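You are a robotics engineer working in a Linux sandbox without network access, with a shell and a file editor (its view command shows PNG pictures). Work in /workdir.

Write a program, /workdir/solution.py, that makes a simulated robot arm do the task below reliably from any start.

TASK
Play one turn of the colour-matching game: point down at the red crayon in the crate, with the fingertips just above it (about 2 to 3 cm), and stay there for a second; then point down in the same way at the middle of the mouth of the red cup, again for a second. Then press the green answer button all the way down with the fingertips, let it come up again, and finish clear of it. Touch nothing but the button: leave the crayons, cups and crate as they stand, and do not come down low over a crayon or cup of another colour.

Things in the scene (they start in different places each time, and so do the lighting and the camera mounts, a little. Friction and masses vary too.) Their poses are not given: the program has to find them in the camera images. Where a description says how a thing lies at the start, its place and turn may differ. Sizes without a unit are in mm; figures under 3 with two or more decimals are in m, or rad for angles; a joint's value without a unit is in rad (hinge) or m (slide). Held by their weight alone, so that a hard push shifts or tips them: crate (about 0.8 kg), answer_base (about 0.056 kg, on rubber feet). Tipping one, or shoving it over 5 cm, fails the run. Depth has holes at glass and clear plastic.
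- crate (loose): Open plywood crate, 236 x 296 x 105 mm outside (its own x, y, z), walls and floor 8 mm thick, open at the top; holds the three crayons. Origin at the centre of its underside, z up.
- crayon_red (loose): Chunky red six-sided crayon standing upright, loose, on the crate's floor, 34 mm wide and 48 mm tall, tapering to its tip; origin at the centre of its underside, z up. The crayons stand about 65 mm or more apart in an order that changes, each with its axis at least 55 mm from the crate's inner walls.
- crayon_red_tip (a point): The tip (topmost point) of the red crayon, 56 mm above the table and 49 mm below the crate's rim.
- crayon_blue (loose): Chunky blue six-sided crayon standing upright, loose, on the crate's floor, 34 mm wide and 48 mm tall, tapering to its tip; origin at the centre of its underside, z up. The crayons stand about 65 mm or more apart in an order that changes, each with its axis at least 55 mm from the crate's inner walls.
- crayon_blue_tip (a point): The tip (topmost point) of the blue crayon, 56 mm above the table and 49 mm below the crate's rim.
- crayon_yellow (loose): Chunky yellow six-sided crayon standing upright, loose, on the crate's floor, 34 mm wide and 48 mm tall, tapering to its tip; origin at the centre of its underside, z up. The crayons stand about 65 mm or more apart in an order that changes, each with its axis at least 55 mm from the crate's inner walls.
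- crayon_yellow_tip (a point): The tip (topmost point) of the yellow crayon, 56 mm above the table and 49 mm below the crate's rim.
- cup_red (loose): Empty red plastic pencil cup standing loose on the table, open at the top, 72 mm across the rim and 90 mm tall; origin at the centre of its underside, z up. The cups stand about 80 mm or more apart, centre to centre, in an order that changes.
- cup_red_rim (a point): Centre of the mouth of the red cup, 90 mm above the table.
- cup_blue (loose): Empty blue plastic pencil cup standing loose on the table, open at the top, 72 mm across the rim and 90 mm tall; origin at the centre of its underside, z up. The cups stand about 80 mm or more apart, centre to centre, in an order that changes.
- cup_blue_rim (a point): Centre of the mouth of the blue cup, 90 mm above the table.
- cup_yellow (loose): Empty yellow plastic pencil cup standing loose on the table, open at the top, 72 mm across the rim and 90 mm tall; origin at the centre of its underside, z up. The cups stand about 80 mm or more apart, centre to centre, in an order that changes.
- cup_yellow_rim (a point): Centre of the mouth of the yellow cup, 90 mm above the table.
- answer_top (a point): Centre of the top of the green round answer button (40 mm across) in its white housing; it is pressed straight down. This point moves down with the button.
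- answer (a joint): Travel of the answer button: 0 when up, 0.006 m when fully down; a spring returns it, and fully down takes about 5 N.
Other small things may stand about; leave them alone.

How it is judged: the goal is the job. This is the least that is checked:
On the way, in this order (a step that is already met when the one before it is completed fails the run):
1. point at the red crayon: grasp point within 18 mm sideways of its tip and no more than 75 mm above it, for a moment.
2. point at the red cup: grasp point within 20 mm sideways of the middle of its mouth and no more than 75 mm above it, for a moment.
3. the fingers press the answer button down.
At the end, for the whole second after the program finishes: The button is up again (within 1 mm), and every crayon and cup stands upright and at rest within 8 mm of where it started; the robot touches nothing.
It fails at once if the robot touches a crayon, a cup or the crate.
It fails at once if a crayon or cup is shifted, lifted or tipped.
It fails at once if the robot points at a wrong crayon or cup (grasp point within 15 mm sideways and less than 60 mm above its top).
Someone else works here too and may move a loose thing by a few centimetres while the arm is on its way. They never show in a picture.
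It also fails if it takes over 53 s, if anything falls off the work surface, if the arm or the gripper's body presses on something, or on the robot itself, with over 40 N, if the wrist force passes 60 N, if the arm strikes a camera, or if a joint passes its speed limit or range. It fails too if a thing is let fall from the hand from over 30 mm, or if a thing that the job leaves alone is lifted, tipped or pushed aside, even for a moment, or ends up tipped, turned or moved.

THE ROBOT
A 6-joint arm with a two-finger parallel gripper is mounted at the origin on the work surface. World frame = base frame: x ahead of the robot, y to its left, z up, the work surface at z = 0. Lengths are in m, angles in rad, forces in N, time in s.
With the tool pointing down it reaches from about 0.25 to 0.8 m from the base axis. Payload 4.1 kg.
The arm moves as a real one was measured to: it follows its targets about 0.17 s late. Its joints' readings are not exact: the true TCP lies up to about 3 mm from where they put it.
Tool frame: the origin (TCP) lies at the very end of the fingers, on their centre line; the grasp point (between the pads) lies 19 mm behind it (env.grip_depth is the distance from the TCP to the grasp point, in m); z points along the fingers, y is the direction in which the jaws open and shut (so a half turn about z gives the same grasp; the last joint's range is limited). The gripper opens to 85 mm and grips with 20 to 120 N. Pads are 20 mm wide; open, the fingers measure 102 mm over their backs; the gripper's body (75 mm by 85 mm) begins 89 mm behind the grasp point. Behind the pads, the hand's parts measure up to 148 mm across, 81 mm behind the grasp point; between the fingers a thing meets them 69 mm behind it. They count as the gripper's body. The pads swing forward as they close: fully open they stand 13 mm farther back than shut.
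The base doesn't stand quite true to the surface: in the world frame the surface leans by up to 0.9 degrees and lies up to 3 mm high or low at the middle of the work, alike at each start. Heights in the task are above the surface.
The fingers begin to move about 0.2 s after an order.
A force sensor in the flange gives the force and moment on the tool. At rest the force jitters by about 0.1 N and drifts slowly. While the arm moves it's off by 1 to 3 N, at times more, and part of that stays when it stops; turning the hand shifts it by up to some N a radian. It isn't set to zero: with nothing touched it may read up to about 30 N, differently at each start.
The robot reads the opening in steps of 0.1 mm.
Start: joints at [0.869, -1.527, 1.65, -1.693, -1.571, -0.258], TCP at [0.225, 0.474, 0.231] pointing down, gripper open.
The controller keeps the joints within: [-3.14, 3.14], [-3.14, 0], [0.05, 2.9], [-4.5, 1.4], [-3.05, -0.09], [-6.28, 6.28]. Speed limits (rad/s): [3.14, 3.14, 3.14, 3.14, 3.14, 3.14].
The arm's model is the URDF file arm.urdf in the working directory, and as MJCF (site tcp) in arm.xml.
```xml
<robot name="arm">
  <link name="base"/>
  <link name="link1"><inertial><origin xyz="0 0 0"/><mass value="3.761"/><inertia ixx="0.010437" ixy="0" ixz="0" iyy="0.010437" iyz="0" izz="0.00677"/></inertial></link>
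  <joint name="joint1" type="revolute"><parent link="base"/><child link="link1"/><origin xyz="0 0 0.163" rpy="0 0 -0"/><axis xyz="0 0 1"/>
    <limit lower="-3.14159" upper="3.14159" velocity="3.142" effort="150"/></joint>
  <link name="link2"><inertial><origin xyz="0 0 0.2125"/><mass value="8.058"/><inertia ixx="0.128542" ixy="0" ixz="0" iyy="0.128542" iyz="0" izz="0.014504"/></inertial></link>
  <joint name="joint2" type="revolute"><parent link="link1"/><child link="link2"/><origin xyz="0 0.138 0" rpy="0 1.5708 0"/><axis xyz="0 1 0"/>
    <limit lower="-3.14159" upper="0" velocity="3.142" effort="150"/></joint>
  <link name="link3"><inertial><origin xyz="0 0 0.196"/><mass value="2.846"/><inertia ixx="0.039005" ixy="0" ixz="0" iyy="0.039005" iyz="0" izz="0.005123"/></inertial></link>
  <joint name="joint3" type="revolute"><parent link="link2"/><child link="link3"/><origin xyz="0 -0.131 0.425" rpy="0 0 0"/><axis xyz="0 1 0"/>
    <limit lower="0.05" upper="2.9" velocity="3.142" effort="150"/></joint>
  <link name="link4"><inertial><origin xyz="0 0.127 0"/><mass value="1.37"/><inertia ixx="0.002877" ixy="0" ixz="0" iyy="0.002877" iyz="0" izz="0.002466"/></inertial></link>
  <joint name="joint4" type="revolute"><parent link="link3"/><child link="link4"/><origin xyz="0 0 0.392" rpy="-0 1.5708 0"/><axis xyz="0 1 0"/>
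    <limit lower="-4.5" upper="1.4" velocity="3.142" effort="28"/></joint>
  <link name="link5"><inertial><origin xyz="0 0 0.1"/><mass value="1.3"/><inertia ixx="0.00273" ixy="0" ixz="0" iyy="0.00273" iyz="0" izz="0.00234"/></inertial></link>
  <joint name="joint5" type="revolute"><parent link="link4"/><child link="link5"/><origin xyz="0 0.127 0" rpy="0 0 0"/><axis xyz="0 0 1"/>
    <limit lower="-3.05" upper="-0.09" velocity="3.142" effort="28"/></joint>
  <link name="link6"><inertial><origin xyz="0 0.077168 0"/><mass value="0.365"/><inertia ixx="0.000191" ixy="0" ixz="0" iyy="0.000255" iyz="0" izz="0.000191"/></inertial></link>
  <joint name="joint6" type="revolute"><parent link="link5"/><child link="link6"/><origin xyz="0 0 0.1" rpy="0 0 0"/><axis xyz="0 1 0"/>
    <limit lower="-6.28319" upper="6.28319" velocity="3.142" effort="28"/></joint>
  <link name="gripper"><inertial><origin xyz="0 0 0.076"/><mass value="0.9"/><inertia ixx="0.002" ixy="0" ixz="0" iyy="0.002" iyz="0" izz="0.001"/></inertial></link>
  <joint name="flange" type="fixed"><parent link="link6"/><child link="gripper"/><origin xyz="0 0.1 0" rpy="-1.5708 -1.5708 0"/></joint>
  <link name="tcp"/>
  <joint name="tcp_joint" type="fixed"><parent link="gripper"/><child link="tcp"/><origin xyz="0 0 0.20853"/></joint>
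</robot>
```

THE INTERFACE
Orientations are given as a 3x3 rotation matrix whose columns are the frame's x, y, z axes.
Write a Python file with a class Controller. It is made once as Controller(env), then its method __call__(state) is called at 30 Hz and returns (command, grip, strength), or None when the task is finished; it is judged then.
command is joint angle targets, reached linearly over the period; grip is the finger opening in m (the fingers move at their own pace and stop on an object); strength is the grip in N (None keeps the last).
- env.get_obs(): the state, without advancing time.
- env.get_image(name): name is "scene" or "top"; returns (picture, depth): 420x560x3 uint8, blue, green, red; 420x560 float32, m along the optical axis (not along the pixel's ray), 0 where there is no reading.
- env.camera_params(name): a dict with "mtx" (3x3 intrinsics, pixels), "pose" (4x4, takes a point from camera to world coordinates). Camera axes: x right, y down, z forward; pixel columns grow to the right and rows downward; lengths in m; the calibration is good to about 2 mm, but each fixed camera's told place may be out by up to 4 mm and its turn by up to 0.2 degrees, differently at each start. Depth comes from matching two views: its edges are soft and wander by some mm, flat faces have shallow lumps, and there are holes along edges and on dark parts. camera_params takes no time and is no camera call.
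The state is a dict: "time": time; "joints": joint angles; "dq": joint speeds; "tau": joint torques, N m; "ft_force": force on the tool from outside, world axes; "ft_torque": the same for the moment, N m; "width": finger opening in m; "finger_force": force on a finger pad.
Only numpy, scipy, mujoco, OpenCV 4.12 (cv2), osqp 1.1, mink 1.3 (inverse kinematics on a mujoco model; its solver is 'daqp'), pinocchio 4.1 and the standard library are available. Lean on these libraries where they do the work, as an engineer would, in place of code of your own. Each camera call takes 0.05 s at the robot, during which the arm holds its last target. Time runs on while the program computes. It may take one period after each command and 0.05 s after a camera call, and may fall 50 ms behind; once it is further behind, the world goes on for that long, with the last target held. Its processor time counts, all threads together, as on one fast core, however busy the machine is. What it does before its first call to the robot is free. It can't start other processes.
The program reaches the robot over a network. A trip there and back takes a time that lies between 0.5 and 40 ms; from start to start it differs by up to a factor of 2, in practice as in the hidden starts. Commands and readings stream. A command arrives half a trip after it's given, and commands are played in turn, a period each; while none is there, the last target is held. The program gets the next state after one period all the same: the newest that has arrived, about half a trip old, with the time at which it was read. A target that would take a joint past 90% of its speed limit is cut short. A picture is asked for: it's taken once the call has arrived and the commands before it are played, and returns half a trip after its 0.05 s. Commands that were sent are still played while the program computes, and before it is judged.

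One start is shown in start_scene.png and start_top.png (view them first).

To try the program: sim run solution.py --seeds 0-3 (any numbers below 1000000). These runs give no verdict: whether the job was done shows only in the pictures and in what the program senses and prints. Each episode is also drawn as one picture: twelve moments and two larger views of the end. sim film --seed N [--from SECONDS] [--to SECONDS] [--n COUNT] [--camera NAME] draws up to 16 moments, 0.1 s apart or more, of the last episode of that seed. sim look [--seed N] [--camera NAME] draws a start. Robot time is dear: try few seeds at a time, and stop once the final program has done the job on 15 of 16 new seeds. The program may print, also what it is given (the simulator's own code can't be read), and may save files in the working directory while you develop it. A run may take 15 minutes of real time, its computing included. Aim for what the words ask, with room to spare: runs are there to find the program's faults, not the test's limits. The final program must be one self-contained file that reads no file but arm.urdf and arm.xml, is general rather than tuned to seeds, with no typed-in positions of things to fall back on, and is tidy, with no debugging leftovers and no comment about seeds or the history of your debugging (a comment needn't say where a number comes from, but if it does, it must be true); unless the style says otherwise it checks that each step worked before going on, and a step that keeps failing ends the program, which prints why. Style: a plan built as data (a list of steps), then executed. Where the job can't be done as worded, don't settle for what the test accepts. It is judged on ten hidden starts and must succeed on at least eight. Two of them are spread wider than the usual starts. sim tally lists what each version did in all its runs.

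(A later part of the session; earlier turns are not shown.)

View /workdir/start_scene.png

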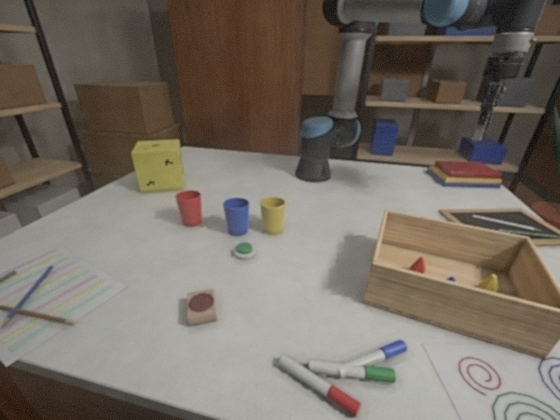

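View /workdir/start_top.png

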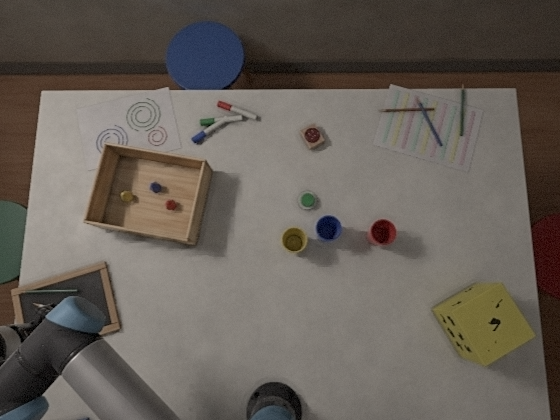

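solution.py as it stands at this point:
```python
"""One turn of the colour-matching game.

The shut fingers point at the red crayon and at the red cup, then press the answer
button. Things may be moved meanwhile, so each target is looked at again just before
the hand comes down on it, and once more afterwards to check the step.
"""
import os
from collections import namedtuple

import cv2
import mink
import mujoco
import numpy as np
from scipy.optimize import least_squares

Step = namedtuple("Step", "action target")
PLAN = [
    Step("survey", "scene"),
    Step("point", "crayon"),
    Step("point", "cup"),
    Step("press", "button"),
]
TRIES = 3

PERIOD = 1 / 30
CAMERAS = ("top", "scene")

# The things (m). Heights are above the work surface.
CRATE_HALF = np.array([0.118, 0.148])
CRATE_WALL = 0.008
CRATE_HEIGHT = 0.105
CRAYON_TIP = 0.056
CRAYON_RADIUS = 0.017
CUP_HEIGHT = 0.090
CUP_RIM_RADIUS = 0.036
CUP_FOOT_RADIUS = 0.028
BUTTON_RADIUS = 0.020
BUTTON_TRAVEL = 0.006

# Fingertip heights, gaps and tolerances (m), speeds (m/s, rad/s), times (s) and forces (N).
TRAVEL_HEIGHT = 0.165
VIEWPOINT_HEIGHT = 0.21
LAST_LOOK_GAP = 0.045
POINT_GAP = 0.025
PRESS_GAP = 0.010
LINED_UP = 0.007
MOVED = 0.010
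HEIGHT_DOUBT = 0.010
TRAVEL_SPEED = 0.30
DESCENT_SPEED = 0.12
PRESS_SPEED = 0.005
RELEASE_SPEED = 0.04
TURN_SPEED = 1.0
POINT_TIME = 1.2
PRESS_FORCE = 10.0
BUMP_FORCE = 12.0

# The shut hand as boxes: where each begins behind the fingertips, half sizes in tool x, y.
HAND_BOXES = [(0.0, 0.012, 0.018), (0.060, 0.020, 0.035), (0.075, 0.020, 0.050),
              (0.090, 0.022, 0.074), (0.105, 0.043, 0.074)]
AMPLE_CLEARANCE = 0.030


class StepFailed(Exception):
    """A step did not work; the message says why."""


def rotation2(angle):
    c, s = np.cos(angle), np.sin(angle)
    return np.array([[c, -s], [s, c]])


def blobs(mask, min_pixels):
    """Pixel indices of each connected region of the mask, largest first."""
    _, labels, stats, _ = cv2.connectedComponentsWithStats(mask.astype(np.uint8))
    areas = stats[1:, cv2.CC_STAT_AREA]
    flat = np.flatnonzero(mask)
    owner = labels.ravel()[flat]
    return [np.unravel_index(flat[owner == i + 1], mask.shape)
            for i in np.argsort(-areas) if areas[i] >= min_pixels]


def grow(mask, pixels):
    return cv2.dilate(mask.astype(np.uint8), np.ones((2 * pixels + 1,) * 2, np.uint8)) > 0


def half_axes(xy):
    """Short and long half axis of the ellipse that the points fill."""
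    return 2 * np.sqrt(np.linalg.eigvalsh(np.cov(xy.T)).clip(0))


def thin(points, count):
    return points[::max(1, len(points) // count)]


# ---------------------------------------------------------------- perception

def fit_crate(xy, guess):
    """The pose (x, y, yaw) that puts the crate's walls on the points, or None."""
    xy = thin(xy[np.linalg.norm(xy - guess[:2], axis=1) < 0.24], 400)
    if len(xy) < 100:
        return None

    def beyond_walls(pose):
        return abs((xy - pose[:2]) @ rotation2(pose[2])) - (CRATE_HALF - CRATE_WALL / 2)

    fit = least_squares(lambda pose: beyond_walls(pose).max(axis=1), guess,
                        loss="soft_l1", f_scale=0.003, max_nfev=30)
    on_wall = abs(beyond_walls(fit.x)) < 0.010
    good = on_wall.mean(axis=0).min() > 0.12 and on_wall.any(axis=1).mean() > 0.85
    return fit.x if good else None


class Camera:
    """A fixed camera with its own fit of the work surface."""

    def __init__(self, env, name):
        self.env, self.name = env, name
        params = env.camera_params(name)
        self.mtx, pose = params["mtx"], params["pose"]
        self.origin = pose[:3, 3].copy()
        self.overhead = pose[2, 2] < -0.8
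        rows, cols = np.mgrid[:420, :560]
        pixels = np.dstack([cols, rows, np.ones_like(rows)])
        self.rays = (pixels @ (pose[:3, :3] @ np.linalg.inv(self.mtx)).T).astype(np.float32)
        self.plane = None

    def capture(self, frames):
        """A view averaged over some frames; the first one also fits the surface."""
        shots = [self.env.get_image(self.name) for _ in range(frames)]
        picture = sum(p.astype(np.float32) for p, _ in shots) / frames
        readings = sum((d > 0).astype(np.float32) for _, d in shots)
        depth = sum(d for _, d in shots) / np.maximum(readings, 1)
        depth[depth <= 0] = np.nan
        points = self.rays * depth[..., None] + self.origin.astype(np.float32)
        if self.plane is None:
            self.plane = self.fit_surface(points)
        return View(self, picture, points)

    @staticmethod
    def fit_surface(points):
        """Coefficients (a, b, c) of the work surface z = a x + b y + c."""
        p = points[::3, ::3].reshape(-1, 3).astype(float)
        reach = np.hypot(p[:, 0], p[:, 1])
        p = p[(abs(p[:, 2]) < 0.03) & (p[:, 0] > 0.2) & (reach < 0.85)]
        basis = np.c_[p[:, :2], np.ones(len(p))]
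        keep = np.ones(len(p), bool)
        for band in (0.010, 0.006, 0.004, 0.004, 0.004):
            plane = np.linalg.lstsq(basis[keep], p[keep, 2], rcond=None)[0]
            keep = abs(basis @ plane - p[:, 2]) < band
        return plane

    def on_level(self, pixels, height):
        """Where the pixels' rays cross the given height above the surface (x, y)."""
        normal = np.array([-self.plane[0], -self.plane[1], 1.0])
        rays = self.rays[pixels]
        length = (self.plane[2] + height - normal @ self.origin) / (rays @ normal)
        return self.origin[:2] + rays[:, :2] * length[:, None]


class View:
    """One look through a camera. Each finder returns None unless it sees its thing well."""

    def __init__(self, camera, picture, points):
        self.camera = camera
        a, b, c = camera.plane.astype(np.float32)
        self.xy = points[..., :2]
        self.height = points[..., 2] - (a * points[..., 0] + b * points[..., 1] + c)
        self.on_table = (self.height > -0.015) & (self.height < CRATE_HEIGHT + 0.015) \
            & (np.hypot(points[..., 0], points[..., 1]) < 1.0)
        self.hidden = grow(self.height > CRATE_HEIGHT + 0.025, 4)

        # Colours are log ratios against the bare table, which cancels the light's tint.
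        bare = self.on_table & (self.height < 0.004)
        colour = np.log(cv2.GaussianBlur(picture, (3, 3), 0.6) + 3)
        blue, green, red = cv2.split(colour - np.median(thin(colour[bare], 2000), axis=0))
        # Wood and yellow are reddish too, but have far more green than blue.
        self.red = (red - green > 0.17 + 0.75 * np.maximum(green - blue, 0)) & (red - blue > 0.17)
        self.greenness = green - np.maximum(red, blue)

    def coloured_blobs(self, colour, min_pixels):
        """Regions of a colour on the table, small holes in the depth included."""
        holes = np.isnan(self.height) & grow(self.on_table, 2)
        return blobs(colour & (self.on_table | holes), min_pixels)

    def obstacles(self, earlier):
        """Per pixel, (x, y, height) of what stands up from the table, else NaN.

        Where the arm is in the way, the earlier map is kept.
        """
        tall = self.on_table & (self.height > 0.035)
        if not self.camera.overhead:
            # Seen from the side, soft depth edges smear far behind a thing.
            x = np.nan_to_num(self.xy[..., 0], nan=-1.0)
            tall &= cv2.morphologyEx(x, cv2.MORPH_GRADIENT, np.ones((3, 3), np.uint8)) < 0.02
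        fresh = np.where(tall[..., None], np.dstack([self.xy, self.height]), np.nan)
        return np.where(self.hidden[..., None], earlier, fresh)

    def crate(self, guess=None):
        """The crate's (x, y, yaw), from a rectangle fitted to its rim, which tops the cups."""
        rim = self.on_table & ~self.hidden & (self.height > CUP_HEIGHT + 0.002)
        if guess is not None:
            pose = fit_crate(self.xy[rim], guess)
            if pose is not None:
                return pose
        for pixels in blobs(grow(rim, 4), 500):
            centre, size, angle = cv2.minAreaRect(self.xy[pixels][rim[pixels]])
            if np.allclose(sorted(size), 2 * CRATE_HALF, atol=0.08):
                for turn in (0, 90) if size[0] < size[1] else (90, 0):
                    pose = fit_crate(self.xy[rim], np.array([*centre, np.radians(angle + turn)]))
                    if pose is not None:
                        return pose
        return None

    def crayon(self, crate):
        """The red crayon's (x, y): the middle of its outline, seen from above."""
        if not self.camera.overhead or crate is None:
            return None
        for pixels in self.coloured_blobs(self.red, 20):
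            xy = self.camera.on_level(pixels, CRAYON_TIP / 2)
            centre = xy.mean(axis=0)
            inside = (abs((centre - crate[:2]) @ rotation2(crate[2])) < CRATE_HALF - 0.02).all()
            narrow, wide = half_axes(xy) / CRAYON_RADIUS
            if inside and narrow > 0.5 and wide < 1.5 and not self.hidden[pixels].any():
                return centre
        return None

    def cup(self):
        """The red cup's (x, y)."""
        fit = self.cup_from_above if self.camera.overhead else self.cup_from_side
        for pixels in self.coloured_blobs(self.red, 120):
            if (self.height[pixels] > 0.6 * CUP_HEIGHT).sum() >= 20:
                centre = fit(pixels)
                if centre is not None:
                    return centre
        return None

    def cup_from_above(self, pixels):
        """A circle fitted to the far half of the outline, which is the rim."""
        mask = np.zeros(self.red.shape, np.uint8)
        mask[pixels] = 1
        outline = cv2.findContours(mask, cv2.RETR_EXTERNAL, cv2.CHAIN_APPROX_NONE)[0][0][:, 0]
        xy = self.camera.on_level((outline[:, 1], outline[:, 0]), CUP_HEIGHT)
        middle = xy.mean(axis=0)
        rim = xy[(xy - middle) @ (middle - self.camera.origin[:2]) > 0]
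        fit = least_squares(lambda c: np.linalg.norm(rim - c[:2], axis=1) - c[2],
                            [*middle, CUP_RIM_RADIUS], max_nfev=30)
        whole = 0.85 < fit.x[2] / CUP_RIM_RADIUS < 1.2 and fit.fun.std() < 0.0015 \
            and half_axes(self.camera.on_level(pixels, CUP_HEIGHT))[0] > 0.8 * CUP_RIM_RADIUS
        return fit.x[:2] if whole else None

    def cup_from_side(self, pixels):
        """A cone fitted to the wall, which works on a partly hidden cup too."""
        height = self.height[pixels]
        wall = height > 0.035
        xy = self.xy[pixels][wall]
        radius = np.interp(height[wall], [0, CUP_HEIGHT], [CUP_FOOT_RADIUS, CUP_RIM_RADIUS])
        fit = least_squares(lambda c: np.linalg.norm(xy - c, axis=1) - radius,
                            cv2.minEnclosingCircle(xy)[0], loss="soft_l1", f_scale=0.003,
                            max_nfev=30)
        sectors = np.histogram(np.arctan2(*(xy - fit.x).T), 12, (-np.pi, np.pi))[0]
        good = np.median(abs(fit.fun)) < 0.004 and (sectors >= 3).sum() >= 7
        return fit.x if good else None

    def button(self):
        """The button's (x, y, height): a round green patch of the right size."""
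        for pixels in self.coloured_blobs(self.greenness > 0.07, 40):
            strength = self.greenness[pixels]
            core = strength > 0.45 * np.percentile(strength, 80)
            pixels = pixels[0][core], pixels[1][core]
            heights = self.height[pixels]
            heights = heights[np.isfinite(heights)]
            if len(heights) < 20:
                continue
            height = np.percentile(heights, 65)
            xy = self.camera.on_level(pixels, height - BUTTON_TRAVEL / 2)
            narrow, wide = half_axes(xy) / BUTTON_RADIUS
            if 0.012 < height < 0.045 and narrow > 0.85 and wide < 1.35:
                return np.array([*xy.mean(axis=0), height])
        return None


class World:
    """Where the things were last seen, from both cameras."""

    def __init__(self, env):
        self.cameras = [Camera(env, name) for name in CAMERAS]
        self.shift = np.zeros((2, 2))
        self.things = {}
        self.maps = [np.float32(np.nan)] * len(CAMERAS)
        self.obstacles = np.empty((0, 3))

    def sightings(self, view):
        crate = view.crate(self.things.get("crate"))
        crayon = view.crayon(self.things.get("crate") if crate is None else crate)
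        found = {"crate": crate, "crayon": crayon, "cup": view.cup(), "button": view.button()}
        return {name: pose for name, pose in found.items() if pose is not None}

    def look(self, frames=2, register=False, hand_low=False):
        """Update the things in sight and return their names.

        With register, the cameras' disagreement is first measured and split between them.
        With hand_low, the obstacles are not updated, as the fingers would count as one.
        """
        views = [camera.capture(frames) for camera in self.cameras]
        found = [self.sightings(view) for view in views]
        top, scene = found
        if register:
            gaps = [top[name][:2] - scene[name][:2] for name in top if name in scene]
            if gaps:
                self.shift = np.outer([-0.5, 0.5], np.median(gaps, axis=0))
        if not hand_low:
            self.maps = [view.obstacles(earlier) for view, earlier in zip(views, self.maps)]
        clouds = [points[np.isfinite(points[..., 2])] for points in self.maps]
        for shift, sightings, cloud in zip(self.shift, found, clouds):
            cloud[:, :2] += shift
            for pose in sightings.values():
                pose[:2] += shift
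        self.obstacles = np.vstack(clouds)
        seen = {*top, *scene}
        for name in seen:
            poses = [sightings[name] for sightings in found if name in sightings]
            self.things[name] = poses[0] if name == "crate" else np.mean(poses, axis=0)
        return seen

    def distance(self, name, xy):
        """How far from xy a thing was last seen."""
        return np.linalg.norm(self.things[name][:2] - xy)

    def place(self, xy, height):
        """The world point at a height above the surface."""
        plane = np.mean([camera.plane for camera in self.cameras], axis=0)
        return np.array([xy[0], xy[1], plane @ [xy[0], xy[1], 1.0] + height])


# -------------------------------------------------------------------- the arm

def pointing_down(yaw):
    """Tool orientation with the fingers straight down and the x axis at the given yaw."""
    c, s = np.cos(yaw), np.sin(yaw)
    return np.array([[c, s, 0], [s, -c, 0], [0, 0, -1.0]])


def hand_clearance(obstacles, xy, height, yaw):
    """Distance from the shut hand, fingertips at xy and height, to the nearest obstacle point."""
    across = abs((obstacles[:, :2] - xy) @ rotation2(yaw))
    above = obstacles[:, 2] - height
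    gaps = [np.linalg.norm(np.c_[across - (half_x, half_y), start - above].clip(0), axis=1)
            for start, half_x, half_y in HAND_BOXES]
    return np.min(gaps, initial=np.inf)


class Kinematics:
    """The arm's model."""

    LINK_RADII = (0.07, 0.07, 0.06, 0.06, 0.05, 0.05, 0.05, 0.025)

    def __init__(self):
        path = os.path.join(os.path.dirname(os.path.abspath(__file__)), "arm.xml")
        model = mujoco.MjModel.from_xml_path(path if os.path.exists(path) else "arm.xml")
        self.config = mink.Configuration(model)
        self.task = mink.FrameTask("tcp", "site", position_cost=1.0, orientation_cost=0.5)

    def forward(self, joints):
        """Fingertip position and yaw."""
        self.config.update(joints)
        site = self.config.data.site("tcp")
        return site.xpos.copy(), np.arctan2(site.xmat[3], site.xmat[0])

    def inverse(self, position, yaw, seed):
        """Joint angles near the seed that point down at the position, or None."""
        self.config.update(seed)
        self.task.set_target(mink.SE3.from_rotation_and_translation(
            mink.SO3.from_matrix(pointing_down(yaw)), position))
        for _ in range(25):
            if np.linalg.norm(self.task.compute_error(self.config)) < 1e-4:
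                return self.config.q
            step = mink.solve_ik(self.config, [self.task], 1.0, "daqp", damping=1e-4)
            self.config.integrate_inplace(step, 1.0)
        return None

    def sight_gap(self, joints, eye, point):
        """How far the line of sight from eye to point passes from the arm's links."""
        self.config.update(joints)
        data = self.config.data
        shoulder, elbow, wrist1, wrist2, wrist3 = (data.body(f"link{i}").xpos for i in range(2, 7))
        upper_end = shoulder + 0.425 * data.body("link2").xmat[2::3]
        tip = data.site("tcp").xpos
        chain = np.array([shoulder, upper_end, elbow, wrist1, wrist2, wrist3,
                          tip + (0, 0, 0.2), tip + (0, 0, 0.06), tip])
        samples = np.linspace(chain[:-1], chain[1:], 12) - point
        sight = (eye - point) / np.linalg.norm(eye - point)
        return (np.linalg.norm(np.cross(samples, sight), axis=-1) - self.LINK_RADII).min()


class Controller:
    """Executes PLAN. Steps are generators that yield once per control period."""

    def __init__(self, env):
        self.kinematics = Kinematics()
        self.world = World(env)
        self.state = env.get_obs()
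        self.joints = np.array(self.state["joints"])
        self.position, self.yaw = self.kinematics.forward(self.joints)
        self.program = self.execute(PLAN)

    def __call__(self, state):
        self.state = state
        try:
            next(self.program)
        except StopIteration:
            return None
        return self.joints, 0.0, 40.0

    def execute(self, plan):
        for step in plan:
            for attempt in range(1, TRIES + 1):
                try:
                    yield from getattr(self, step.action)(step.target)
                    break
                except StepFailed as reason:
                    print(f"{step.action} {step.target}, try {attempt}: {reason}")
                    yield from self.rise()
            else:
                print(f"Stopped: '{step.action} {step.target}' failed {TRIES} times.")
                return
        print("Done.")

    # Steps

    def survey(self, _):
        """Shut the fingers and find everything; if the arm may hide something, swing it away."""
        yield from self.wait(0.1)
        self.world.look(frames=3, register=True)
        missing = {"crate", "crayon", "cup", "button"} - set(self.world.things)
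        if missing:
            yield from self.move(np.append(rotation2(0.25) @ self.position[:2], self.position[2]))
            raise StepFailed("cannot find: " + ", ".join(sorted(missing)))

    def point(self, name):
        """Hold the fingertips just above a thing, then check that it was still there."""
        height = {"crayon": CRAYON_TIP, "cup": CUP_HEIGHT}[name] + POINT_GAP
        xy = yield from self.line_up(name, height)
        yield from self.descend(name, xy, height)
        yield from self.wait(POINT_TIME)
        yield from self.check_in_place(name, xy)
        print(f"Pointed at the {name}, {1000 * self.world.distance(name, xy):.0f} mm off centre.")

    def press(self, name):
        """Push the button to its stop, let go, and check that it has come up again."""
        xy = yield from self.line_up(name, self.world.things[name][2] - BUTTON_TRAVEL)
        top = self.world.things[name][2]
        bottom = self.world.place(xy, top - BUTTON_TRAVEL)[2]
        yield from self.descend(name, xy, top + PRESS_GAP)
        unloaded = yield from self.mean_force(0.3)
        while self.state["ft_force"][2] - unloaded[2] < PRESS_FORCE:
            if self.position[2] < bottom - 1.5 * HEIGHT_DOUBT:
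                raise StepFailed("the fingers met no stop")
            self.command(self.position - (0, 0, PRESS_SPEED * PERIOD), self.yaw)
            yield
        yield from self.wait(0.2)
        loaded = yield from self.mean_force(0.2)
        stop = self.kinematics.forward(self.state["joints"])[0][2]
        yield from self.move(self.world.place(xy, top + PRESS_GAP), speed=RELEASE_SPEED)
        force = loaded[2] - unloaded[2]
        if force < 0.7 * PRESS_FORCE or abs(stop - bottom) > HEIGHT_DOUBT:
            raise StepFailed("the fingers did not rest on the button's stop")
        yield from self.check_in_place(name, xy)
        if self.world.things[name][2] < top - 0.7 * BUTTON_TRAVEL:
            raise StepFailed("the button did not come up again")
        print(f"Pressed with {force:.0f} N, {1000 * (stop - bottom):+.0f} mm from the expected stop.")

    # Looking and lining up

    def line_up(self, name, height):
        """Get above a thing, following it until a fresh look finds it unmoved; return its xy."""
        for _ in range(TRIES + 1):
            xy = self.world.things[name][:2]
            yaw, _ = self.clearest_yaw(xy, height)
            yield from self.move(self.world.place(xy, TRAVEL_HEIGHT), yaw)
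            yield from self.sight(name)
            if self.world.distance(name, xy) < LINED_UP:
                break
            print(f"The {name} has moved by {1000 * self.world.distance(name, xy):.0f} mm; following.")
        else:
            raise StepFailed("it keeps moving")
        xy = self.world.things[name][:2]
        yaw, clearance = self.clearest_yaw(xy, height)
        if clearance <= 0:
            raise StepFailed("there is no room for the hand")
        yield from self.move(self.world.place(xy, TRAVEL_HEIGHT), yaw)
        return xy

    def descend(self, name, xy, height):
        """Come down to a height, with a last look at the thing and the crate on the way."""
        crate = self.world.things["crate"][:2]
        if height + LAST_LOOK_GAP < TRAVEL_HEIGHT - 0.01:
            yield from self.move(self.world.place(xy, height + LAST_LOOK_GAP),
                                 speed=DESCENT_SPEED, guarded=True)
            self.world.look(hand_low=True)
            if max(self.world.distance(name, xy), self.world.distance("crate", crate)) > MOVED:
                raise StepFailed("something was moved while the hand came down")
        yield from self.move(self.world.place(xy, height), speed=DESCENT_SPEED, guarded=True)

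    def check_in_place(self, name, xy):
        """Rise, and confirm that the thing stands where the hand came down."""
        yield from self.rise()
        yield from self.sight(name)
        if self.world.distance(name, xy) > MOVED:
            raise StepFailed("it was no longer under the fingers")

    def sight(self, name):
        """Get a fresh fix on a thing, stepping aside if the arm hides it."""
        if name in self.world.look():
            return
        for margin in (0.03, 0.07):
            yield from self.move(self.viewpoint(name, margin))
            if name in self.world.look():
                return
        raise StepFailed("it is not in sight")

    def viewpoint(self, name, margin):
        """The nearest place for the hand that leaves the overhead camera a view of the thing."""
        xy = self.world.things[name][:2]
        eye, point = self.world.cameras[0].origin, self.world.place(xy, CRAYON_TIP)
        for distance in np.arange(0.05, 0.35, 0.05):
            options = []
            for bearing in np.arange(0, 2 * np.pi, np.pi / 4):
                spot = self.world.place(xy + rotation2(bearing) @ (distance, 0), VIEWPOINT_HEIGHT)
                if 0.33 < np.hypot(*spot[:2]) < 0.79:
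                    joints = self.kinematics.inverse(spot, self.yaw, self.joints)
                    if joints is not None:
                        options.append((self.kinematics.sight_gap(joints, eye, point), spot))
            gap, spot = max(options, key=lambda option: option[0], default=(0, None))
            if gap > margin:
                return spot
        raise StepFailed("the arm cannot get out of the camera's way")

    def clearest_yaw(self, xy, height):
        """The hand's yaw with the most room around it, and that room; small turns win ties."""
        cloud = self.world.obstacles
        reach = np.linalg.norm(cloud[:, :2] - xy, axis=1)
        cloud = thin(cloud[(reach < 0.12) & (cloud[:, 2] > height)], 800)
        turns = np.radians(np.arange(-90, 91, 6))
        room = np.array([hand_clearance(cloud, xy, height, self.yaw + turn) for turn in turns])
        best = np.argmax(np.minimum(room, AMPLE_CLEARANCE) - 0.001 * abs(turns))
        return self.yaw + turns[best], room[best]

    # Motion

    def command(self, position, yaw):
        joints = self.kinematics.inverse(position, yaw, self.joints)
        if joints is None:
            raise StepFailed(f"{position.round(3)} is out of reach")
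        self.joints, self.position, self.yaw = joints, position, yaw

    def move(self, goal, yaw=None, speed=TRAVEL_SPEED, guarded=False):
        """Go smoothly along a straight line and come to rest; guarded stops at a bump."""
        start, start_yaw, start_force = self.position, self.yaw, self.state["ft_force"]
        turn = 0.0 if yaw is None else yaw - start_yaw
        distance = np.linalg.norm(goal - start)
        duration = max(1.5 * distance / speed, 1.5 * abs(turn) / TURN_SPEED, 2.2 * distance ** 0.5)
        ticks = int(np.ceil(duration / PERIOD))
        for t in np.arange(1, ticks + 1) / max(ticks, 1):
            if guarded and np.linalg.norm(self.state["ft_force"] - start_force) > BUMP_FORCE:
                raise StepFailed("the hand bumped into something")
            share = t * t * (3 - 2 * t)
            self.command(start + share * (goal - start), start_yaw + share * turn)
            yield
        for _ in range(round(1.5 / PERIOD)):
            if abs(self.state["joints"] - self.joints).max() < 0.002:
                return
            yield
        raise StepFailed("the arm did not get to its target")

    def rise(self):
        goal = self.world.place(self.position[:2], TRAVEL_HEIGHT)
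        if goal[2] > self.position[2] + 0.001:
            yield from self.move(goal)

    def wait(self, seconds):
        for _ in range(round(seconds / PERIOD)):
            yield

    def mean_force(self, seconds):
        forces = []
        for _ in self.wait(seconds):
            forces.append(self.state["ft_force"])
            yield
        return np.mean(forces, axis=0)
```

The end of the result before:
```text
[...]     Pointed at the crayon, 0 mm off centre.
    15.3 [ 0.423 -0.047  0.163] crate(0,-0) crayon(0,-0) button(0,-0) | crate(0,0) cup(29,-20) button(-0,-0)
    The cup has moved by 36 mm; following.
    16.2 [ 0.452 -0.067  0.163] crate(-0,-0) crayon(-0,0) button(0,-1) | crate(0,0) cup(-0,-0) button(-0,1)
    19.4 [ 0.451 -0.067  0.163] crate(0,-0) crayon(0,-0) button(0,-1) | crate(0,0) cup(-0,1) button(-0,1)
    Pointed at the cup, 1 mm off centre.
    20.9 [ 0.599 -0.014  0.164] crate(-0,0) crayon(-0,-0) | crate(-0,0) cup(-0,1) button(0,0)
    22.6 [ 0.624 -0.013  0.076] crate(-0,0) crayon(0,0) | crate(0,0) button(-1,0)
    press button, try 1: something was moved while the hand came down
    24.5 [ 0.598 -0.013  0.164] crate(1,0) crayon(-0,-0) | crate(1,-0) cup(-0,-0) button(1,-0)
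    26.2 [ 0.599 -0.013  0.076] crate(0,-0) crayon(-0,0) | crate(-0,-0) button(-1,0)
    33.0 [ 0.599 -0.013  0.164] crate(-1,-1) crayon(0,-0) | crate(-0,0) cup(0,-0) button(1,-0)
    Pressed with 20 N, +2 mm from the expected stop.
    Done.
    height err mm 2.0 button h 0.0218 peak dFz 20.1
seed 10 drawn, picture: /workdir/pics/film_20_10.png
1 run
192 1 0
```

```bash
cd /workdir; python3 - <<'E'
s=open('solution.py').read()
def rep(a,b):
    global s
    assert s.count(a)==1,a
    s=s.replace(a,b)
rep('''        print(f"Pointed at the {name}, {1000 * self.world.distance(name, xy):.0f} mm off centre.")''','''        print(f"Pointed at the {name}.")''')
rep('''            if self.world.distance(name, xy) < LINED_UP:
                break
            print(f"The {name} has moved by {1000 * self.world.distance(name, xy):.0f} mm; following.")''','''            drift = self.world.distance(name, xy)
            if drift < LINED_UP:
                break
            print(f"The {name} has moved by {1000 * drift:.0f} mm; following.")''')
rep('''print(f"Pressed with {force:.0f} N, {1000 * (stop - bottom):+.0f} mm from the expected stop.")''','''print(f"Pressed with {force:.0f} N, {1000 * (stop - bottom):+.0f} mm off the expected depth.")''')
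rep('''                spot = self.world.place(xy + rotation2(bearing) @ (distance, 0), VIEWPOINT_HEIGHT)
''','''                aside = xy + rotation2(bearing) @ (distance, 0)
                spot = self.world.place(aside, VIEWPOINT_HEIGHT)
''')
rep('''    LINK_RADII = (''','''    UPPER_ARM = 0.425
    # Rough radii of the stretches from the shoulder to the fingertips.
    LINK_RADII = (''')
rep("shoulder + 0.425 *","shoulder + self.UPPER_ARM *")
rep("        return self.joints, 0.0, 40.0","        return self.joints, SHUT, GRIP_FORCE")
rep("BUMP_FORCE = 12.0\n","BUMP_FORCE = 12.0\nGRIP_FORCE = 40.0\nSHUT = 0.0\n")
rep('''        path = os.path.join(os.path.dirname(os.path.abspath(__file__)), "arm.xml")
        model = mujoco.MjModel.from_xml_path(path if os.path.exists(path) else "arm.xml")
        self.config = mink.Configuration(model)''','''        self.config = mink.Configuration(mujoco.MjModel.from_xml_path("arm.xml"))''')
rep("import os\n","")
open('solution.py','w').write(s)
E
sed -n 15,330p solution.py; sim run solution.py --seeds 100-107
```

```text
Step = namedtuple("Step", "action target")
PLAN = [
    Step("survey", "scene"),
    Step("point", "crayon"),
    Step("point", "cup"),
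    Step("press", "button"),
]
TRIES = 3

PERIOD = 1 / 30
CAMERAS = ("top", "scene")

# The things (m). Heights are above the work surface.
CRATE_HALF = np.array([0.118, 0.148])
CRATE_WALL = 0.008
CRATE_HEIGHT = 0.105
CRAYON_TIP = 0.056
CRAYON_RADIUS = 0.017
CUP_HEIGHT = 0.090
CUP_RIM_RADIUS = 0.036
CUP_FOOT_RADIUS = 0.028
BUTTON_RADIUS = 0.020
BUTTON_TRAVEL = 0.006

# Fingertip heights, gaps and tolerances (m), speeds (m/s, rad/s), times (s) and forces (N).
TRAVEL_HEIGHT = 0.165
VIEWPOINT_HEIGHT = 0.21
LAST_LOOK_GAP = 0.045
POINT_GAP = 0.025
PRESS_GAP = 0.010
LINED_UP = 0.007
MOVED = 0.010
HEIGHT_DOUBT = 0.010
TRAVEL_SPEED = 0.30
DESCENT_SPEED = 0.12
PRESS_SPEED = 0.005
RELEASE_SPEED = 0.04
TURN_SPEED = 1.0
POINT_TIME = 1.2
PRESS_FORCE = 10.0
BUMP_FORCE = 12.0
GRIP_FORCE = 40.0
SHUT = 0.0

# The shut hand as boxes: where each begins behind the fingertips, half sizes in tool x, y.
HAND_BOXES = [(0.0, 0.012, 0.018), (0.060, 0.020, 0.035), (0.075, 0.020, 0.050),
              (0.090, 0.022, 0.074), (0.105, 0.043, 0.074)]
AMPLE_CLEARANCE = 0.030


class StepFailed(Exception):
    """A step did not work; the message says why."""


def rotation2(angle):
    c, s = np.cos(angle), np.sin(angle)
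    return np.array([[c, -s], [s, c]])


def blobs(mask, min_pixels):
    """Pixel indices of each connected region of the mask, largest first."""
    _, labels, stats, _ = cv2.connectedComponentsWithStats(mask.astype(np.uint8))
    areas = stats[1:, cv2.CC_STAT_AREA]
    flat = np.flatnonzero(mask)
    owner = labels.ravel()[flat]
    return [np.unravel_index(flat[owner == i + 1], mask.shape)
            for i in np.argsort(-areas) if areas[i] >= min_pixels]


def grow(mask, pixels):
    return cv2.dilate(mask.astype(np.uint8), np.ones((2 * pixels + 1,) * 2, np.uint8)) > 0


def half_axes(xy):
    """Short and long half axis of the ellipse that the points fill."""
    return 2 * np.sqrt(np.linalg.eigvalsh(np.cov(xy.T)).clip(0))


def thin(points, count):
    return points[::max(1, len(points) // count)]


# ---------------------------------------------------------------- perception

def fit_crate(xy, guess):
    """The pose (x, y, yaw) that puts the crate's walls on the points, or None."""
    xy = thin(xy[np.linalg.norm(xy - guess[:2], axis=1) < 0.24], 400)
    if len(xy) < 100:
        return None

    def beyond_walls(pose):
        return abs((xy - pose[:2]) @ rotation2(pose[2])) - (CRATE_HALF - CRATE_WALL / 2)

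    fit = least_squares(lambda pose: beyond_walls(pose).max(axis=1), guess,
                        loss="soft_l1", f_scale=0.003, max_nfev=30)
    on_wall = abs(beyond_walls(fit.x)) < 0.010
    good = on_wall.mean(axis=0).min() > 0.12 and on_wall.any(axis=1).mean() > 0.85
    return fit.x if good else None


class Camera:
    """A fixed camera with its own fit of the work surface."""

    def __init__(self, env, name):
        self.env, self.name = env, name
        params = env.camera_params(name)
        self.mtx, pose = params["mtx"], params["pose"]
        self.origin = pose[:3, 3].copy()
        self.overhead = pose[2, 2] < -0.8
        rows, cols = np.mgrid[:420, :560]
        pixels = np.dstack([cols, rows, np.ones_like(rows)])
        self.rays = (pixels @ (pose[:3, :3] @ np.linalg.inv(self.mtx)).T).astype(np.float32)
        self.plane = None

    def capture(self, frames):
        """A view averaged over some frames; the first one also fits the surface."""
        shots = [self.env.get_image(self.name) for _ in range(frames)]
        picture = sum(p.astype(np.float32) for p, _ in shots) / frames
        readings = sum((d > 0).astype(np.float32) for _, d in shots)
        depth = sum(d for _, d in shots) / np.maximum(readings, 1)
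        depth[depth <= 0] = np.nan
        points = self.rays * depth[..., None] + self.origin.astype(np.float32)
        if self.plane is None:
            self.plane = self.fit_surface(points)
        return View(self, picture, points)

    @staticmethod
    def fit_surface(points):
        """Coefficients (a, b, c) of the work surface z = a x + b y + c."""
        p = points[::3, ::3].reshape(-1, 3).astype(float)
        reach = np.hypot(p[:, 0], p[:, 1])
        p = p[(abs(p[:, 2]) < 0.03) & (p[:, 0] > 0.2) & (reach < 0.85)]
        basis = np.c_[p[:, :2], np.ones(len(p))]
        keep = np.ones(len(p), bool)
        for band in (0.010, 0.006, 0.004, 0.004, 0.004):
            plane = np.linalg.lstsq(basis[keep], p[keep, 2], rcond=None)[0]
            keep = abs(basis @ plane - p[:, 2]) < band
        return plane

    def on_level(self, pixels, height):
        """Where the pixels' rays cross the given height above the surface (x, y)."""
        normal = np.array([-self.plane[0], -self.plane[1], 1.0])
        rays = self.rays[pixels]
        length = (self.plane[2] + height - normal @ self.origin) / (rays @ normal)
        return self.origin[:2] + rays[:, :2] * length[:, None]


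class View:
    """One look through a camera. Each finder returns None unless it sees its thing well."""

    def __init__(self, camera, picture, points):
        self.camera = camera
        a, b, c = camera.plane.astype(np.float32)
        self.xy = points[..., :2]
        self.height = points[..., 2] - (a * points[..., 0] + b * points[..., 1] + c)
        self.on_table = (self.height > -0.015) & (self.height < CRATE_HEIGHT + 0.015) \
            & (np.hypot(points[..., 0], points[..., 1]) < 1.0)
        self.hidden = grow(self.height > CRATE_HEIGHT + 0.025, 4)

        # Colours are log ratios against the bare table, which cancels the light's tint.
        bare = self.on_table & (self.height < 0.004)
        colour = np.log(cv2.GaussianBlur(picture, (3, 3), 0.6) + 3)
        blue, green, red = cv2.split(colour - np.median(thin(colour[bare], 2000), axis=0))
        # Wood and yellow are reddish too, but have far more green than blue.
        self.red = (red - green > 0.17 + 0.75 * np.maximum(green - blue, 0)) & (red - blue > 0.17)
        self.greenness = green - np.maximum(red, blue)

    def coloured_blobs(self, colour, min_pixels):
        """Regions of a colour on the table, small holes in the depth included."""
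        holes = np.isnan(self.height) & grow(self.on_table, 2)
        return blobs(colour & (self.on_table | holes), min_pixels)

    def obstacles(self, earlier):
        """Per pixel, (x, y, height) of what stands up from the table, else NaN.

        Where the arm is in the way, the earlier map is kept.
        """
        tall = self.on_table & (self.height > 0.035)
        if not self.camera.overhead:
            # Seen from the side, soft depth edges smear far behind a thing.
            x = np.nan_to_num(self.xy[..., 0], nan=-1.0)
            tall &= cv2.morphologyEx(x, cv2.MORPH_GRADIENT, np.ones((3, 3), np.uint8)) < 0.02
        fresh = np.where(tall[..., None], np.dstack([self.xy, self.height]), np.nan)
        return np.where(self.hidden[..., None], earlier, fresh)

    def crate(self, guess=None):
        """The crate's (x, y, yaw), from a rectangle fitted to its rim, which tops the cups."""
        rim = self.on_table & ~self.hidden & (self.height > CUP_HEIGHT + 0.002)
        if guess is not None:
            pose = fit_crate(self.xy[rim], guess)
            if pose is not None:
                return pose
        for pixels in blobs(grow(rim, 4), 500):
            centre, size, angle = cv2.minAreaRect(self.xy[pixels][rim[pixels]])
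            if np.allclose(sorted(size), 2 * CRATE_HALF, atol=0.08):
                for turn in (0, 90) if size[0] < size[1] else (90, 0):
                    pose = fit_crate(self.xy[rim], np.array([*centre, np.radians(angle + turn)]))
                    if pose is not None:
                        return pose
        return None

    def crayon(self, crate):
        """The red crayon's (x, y): the middle of its outline, seen from above."""
        if not self.camera.overhead or crate is None:
            return None
        for pixels in self.coloured_blobs(self.red, 20):
            xy = self.camera.on_level(pixels, CRAYON_TIP / 2)
            centre = xy.mean(axis=0)
            inside = (abs((centre - crate[:2]) @ rotation2(crate[2])) < CRATE_HALF - 0.02).all()
            narrow, wide = half_axes(xy) / CRAYON_RADIUS
            if inside and narrow > 0.5 and wide < 1.5 and not self.hidden[pixels].any():
                return centre
        return None

    def cup(self):
        """The red cup's (x, y)."""
        fit = self.cup_from_above if self.camera.overhead else self.cup_from_side
        for pixels in self.coloured_blobs(self.red, 120):
            if (self.height[pixels] > 0.6 * CUP_HEIGHT).sum() >= 20:
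                centre = fit(pixels)
                if centre is not None:
                    return centre
        return None

    def cup_from_above(self, pixels):
        """A circle fitted to the far half of the outline, which is the rim."""
        mask = np.zeros(self.red.shape, np.uint8)
        mask[pixels] = 1
        outline = cv2.findContours(mask, cv2.RETR_EXTERNAL, cv2.CHAIN_APPROX_NONE)[0][0][:, 0]
        xy = self.camera.on_level((outline[:, 1], outline[:, 0]), CUP_HEIGHT)
        middle = xy.mean(axis=0)
        rim = xy[(xy - middle) @ (middle - self.camera.origin[:2]) > 0]
        fit = least_squares(lambda c: np.linalg.norm(rim - c[:2], axis=1) - c[2],
                            [*middle, CUP_RIM_RADIUS], max_nfev=30)
        whole = 0.85 < fit.x[2] / CUP_RIM_RADIUS < 1.2 and fit.fun.std() < 0.0015 \
            and half_axes(self.camera.on_level(pixels, CUP_HEIGHT))[0] > 0.8 * CUP_RIM_RADIUS
        return fit.x[:2] if whole else None

    def cup_from_side(self, pixels):
        """A cone fitted to the wall, which works on a partly hidden cup too."""
        height = self.height[pixels]
        wall = height > 0.035
        xy = self.xy[pixels][wall]
        radius = np.interp(height[wall], [0, CUP_HEIGHT], [CUP_FOOT_RADIUS, CUP_RIM_RADIUS])
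        fit = least_squares(lambda c: np.linalg.norm(xy - c, axis=1) - radius,
                            cv2.minEnclosingCircle(xy)[0], loss="soft_l1", f_scale=0.003,
                            max_nfev=30)
        sectors = np.histogram(np.arctan2(*(xy - fit.x).T), 12, (-np.pi, np.pi))[0]
        good = np.median(abs(fit.fun)) < 0.004 and (sectors >= 3).sum() >= 7
        return fit.x if good else None

    def button(self):
        """The button's (x, y, height): a round green patch of the right size."""
        for pixels in self.coloured_blobs(self.greenness > 0.07, 40):
            strength = self.greenness[pixels]
            core = strength > 0.45 * np.percentile(strength, 80)
            pixels = pixels[0][core], pixels[1][core]
            heights = self.height[pixels]
            heights = heights[np.isfinite(heights)]
            if len(heights) < 20:
                continue
            height = np.percentile(heights, 65)
            xy = self.camera.on_level(pixels, height - BUTTON_TRAVEL / 2)
            narrow, wide = half_axes(xy) / BUTTON_RADIUS
            if 0.012 < height < 0.045 and narrow > 0.85 and wide < 1.35:
                return np.array([*xy.mean(axis=0), height])
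        return None


class World:
    """Where the things were last seen, from both cameras."""

    def __init__(self, env):
        self.cameras = [Camera(env, name) for name in CAMERAS]
        self.shift = np.zeros((2, 2))
        self.things = {}
        self.maps = [np.float32(np.nan)] * len(CAMERAS)
        self.obstacles = np.empty((0, 3))

    def sightings(self, view):
        crate = view.crate(self.things.get("crate"))
        crayon = view.crayon(self.things.get("crate") if crate is None else crate)
        found = {"crate": crate, "crayon": crayon, "cup": view.cup(), "button": view.button()}
        return {name: pose for name, pose in found.items() if pose is not None}

    def look(self, frames=2, register=False, hand_low=False):
        """Update the things in sight and return their names.

        With register, the cameras' disagreement is first measured and split between them.
        With hand_low, the obstacles are not updated, as the fingers would count as one.
        """
        views = [camera.capture(frames) for camera in self.cameras]
        found = [self.sightings(view) for view in views]
        top, scene = found
        if register:
            gaps = [top[name][:2] - scene[name][:2] for name in top if name in scene]
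            if gaps:
                self.shift = np.outer([-0.5, 0.5], np.median(gaps, axis=0))
        if not hand_low:
            self.maps = [view.obstacles(earlier) for view, earlier in zip(views, self.maps)]
        clouds = [points[np.isfinite(points[..., 2])] for points in self.maps]
        for shift, sightings, cloud in zip(self.shift, found, clouds):
            cloud[:, :2] += shift
            for pose in sightings.values():
                pose[:2] += shift
        self.obstacles = np.vstack(clouds)
        seen = {*top, *scene}
        for name in seen:
            poses = [sightings[name] for sightings in found if name in sightings]
            self.things[name] = poses[0] if name == "crate" else np.mean(poses, axis=0)
        return seen

    def distance(self, name, xy):
        """How far from xy a thing was last seen."""
        return np.linalg.norm(self.things[name][:2] - xy)

seed 100: ran (29.97 s)
  peaks (forces smoothed over 0.04 s; joint_speed as a share of its limit): {'wrist_N': 19.89, 'joint_speed': 0.27}
  printed:
    Pointed at the crayon.
    Pointed at the cup.
    Pressed with 18 N, -3 mm off the expected depth.
    Done.
seed 101: ran (30.3 s)
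  peaks (forces smoothed over 0.04 s; joint_speed as a share of its limit): {'wrist_N': 20.63, 'joint_speed': 0.24}
  printed:
    Pointed at the crayon.
    Pointed at the cup.
    Pressed with 18 N, -0 mm off the expected depth.
    Done.
seed 102: ran (30.19 s)
  peaks (forces smoothed over 0.04 s; joint_speed as a share of its limit): {'wrist_N': 18.43, 'joint_speed': 0.28}
  printed:
    Pointed at the crayon.
    Pointed at the cup.
    Pressed with 17 N, -1 mm off the expected depth.
    Done.
seed 103: ran (28.46 s)
  peaks (forces smoothed over 0.04 s; joint_speed as a share of its limit): {'wrist_N': 20.72, 'joint_speed': 0.19}
  printed:
    Pointed at the crayon.
    Pointed at the cup.
    Pressed with 18 N, +5 mm off the expected depth.
    Done.
seed 104: ran (29.86 s)
  peaks (forces smoothed over 0.04 s; joint_speed as a share of its limit): {'wrist_N': 18.39, 'joint_speed': 0.23}
  printed:
    Pointed at the crayon.
    Pointed at the cup.
    Pressed with 16 N, +1 mm off the expected depth.
    Done.
seed 105: ran (30.0 s)
  peaks (forces smoothed over 0.04 s; joint_speed as a share of its limit): {'wrist_N': 18.28, 'joint_speed': 0.28}
  printed:
    Pointed at the crayon.
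    Pointed at the cup.
    Pressed with 17 N, -3 mm off the expected depth.
    Done.
seed 106: ran (28.45 s)
  peaks (forces smoothed over 0.04 s; joint_speed as a share of its limit): {'wrist_N': 19.84, 'joint_speed': 0.21}
  printed:
    Pointed at the crayon.
    Pointed at the cup.
    Pressed with 18 N, -0 mm off the expected depth.
    Done.
seed 107: ran (28.83 s)
  peaks (forces smoothed over 0.04 s; joint_speed as a share of its limit): {'wrist_N': 22.32, 'joint_speed': 0.24}
  printed:
    Pointed at the crayon.
    Pointed at the cup.
    Pressed with 19 N, +1 mm off the expected depth.
    Done.
seed 100 drawn, picture: /workdir/pics/film_28_100.png
seed 101 drawn, picture: /workdir/pics/film_28_101.png
seed 102 drawn, picture: /workdir/pics/film_28_102.png
seed 103 drawn, picture: /workdir/pics/film_28_103.png
seed 104 drawn, picture: /workdir/pics/film_28_104.png
seed 105 drawn, picture: /workdir/pics/film_28_105.png
seed 106 drawn, picture: /workdir/pics/film_28_106.png
seed 107 drawn, picture: /workdir/pics/film_28_107.png
8 run
```

```bash
cd /workdir; sim run solution.py --seeds 108-115 | grep -v drawn; sim film --seed 103 --from 6 --to 27 --n 16 --camera scene
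```

View /workdir/pics/film_28_103.png

```text
seed 108: ran (30.17 s)
  peaks (forces smoothed over 0.04 s; joint_speed as a share of its limit): {'wrist_N': 17.72, 'joint_speed': 0.22}
  printed:
    Pointed at the crayon.
    Pointed at the cup.
    Pressed with 17 N, -1 mm off the expected depth.
    Done.
seed 109: ran (28.71 s)
  peaks (forces smoothed over 0.04 s; joint_speed as a share of its limit): {'wrist_N': 19.15, 'joint_speed': 0.23}
  printed:
    Pointed at the crayon.
    Pointed at the cup.
    Pressed with 18 N, -0 mm off the expected depth.
    Done.
seed 110: ran (27.98 s)
  peaks (forces smoothed over 0.04 s; joint_speed as a share of its limit): {'wrist_N': 24.11, 'joint_speed': 0.3}
  printed:
    Pointed at the crayon.
    Pointed at the cup.
    Pressed with 21 N, +4 mm off the expected depth.
    Done.
seed 111: ran (28.69 s)
  peaks (forces smoothed over 0.04 s; joint_speed as a share of its limit): {'wrist_N': 17.63, 'joint_speed': 0.27}
  printed:
    Pointed at the crayon.
    Pointed at the cup.
    Pressed with 16 N, +1 mm off the expected depth.
    Done.
seed 112: ran (30.72 s)
  peaks (forces smoothed over 0.04 s; joint_speed as a share of its limit): {'wrist_N': 18.75, 'joint_speed': 0.2}
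  printed:
    Pointed at the crayon.
    Pointed at the cup.
    Pressed with 17 N, -2 mm off the expected depth.
    Done.
seed 113: ran (29.27 s)
  peaks (forces smoothed over 0.04 s; joint_speed as a share of its limit): {'wrist_N': 18.81, 'joint_speed': 0.18}
  printed:
    Pointed at the crayon.
    Pointed at the cup.
    Pressed with 18 N, +0 mm off the expected depth.
    Done.
seed 114: ran (28.1 s)
  peaks (forces smoothed over 0.04 s; joint_speed as a share of its limit): {'wrist_N': 20.99, 'joint_speed': 0.24}
  printed:
    Pointed at the crayon.
    Pointed at the cup.
    Pressed with 19 N, -2 mm off the expected depth.
    Done.
seed 115: ran (32.88 s)
  peaks (forces smoothed over 0.04 s; joint_speed as a share of its limit): {'wrist_N': 18.66, 'joint_speed': 0.25}
  printed:
    Pointed at the crayon.
    Pointed at the cup.
    Pressed with 18 N, -3 mm off the expected depth.
    Done.
8 run
picture: /workdir/pics/part_0_103.png
```

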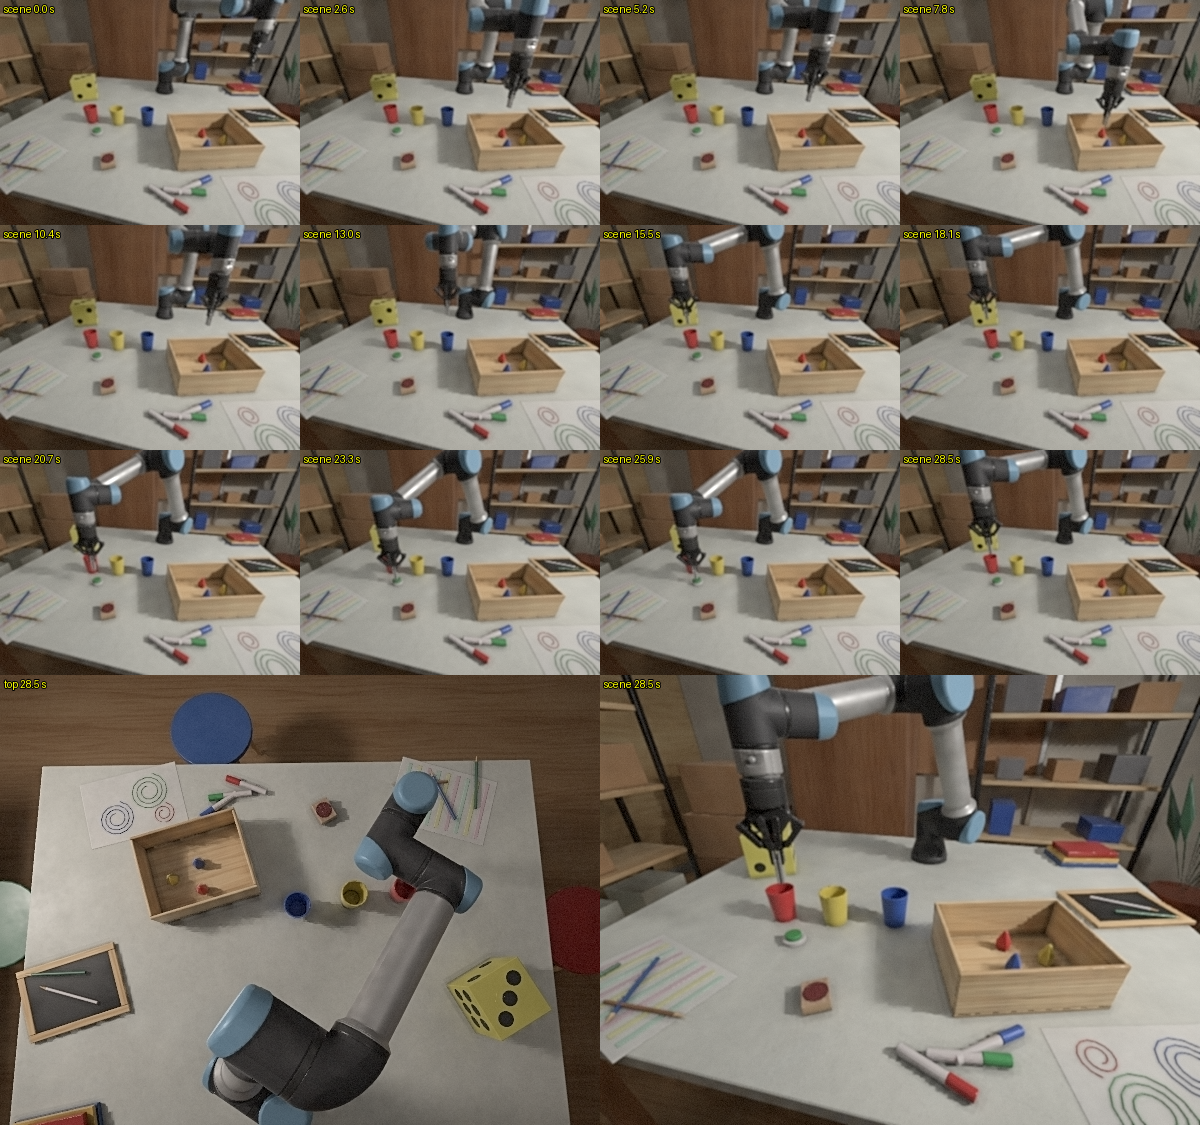

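```bash
cd /workdir; sim film --seed 115 --from 7 --to 30 --n 16 --camera scene; sim tally; rm -rf data runs dev.py tail.py corrupt.py grab.py [a-z].py a.png b.png __pycache__; ls
```

View /workdir/pics/part_0_103.png

```text
picture: /workdir/pics/part_1_115.png
version 1, grab.py: 6 runs, on seeds 0-5; peak wrist force 0 N, highest fall 0 mm, largest shift of a thing to be left alone 0 mm
version 2, dev.py: 2 runs, on seeds 4-5; peak wrist force 20 N, highest fall 0 mm, largest shift of a thing to be left alone 0 mm
version 3, dev.py: 5 runs, on seeds 0-4; peak wrist force 22 N, highest fall 0 mm, largest shift of a thing to be left alone 0 mm
version 4, dev.py: 6 runs, on seeds 10-15; peak wrist force 19 N, highest fall 0 mm, largest shift of a thing to be left alone 0 mm
version 5, dev.py: 1 runs, on seeds 10; peak wrist force 22 N, highest fall 0 mm, largest shift of a thing to be left alone 0 mm
version 6, solution.py as it stands: 16 runs, on seeds 100-115; peak wrist force 24 N, highest fall 0 mm, largest shift of a thing to be left alone 0 mm
arm.urdf
arm.xml
pics
solution.py
start_scene.png
start_top.png
```

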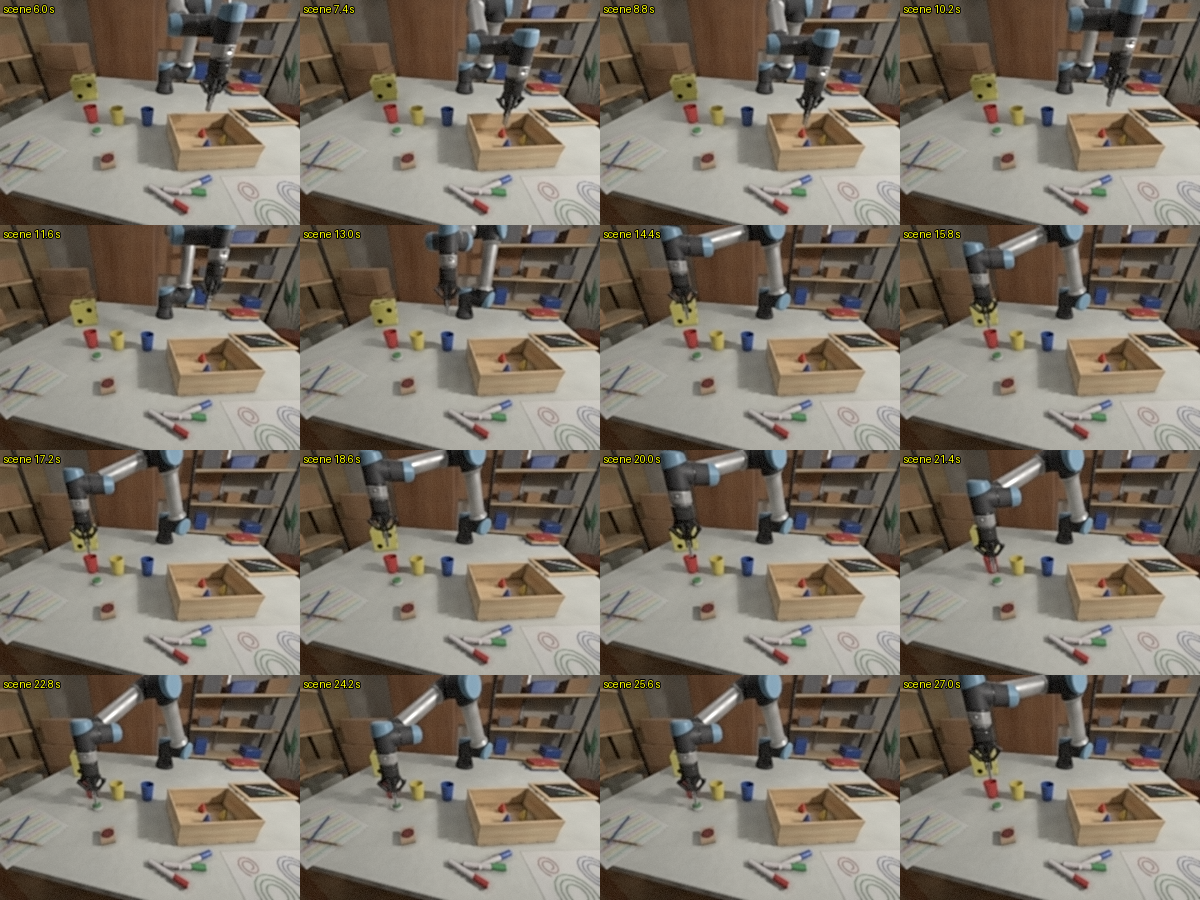

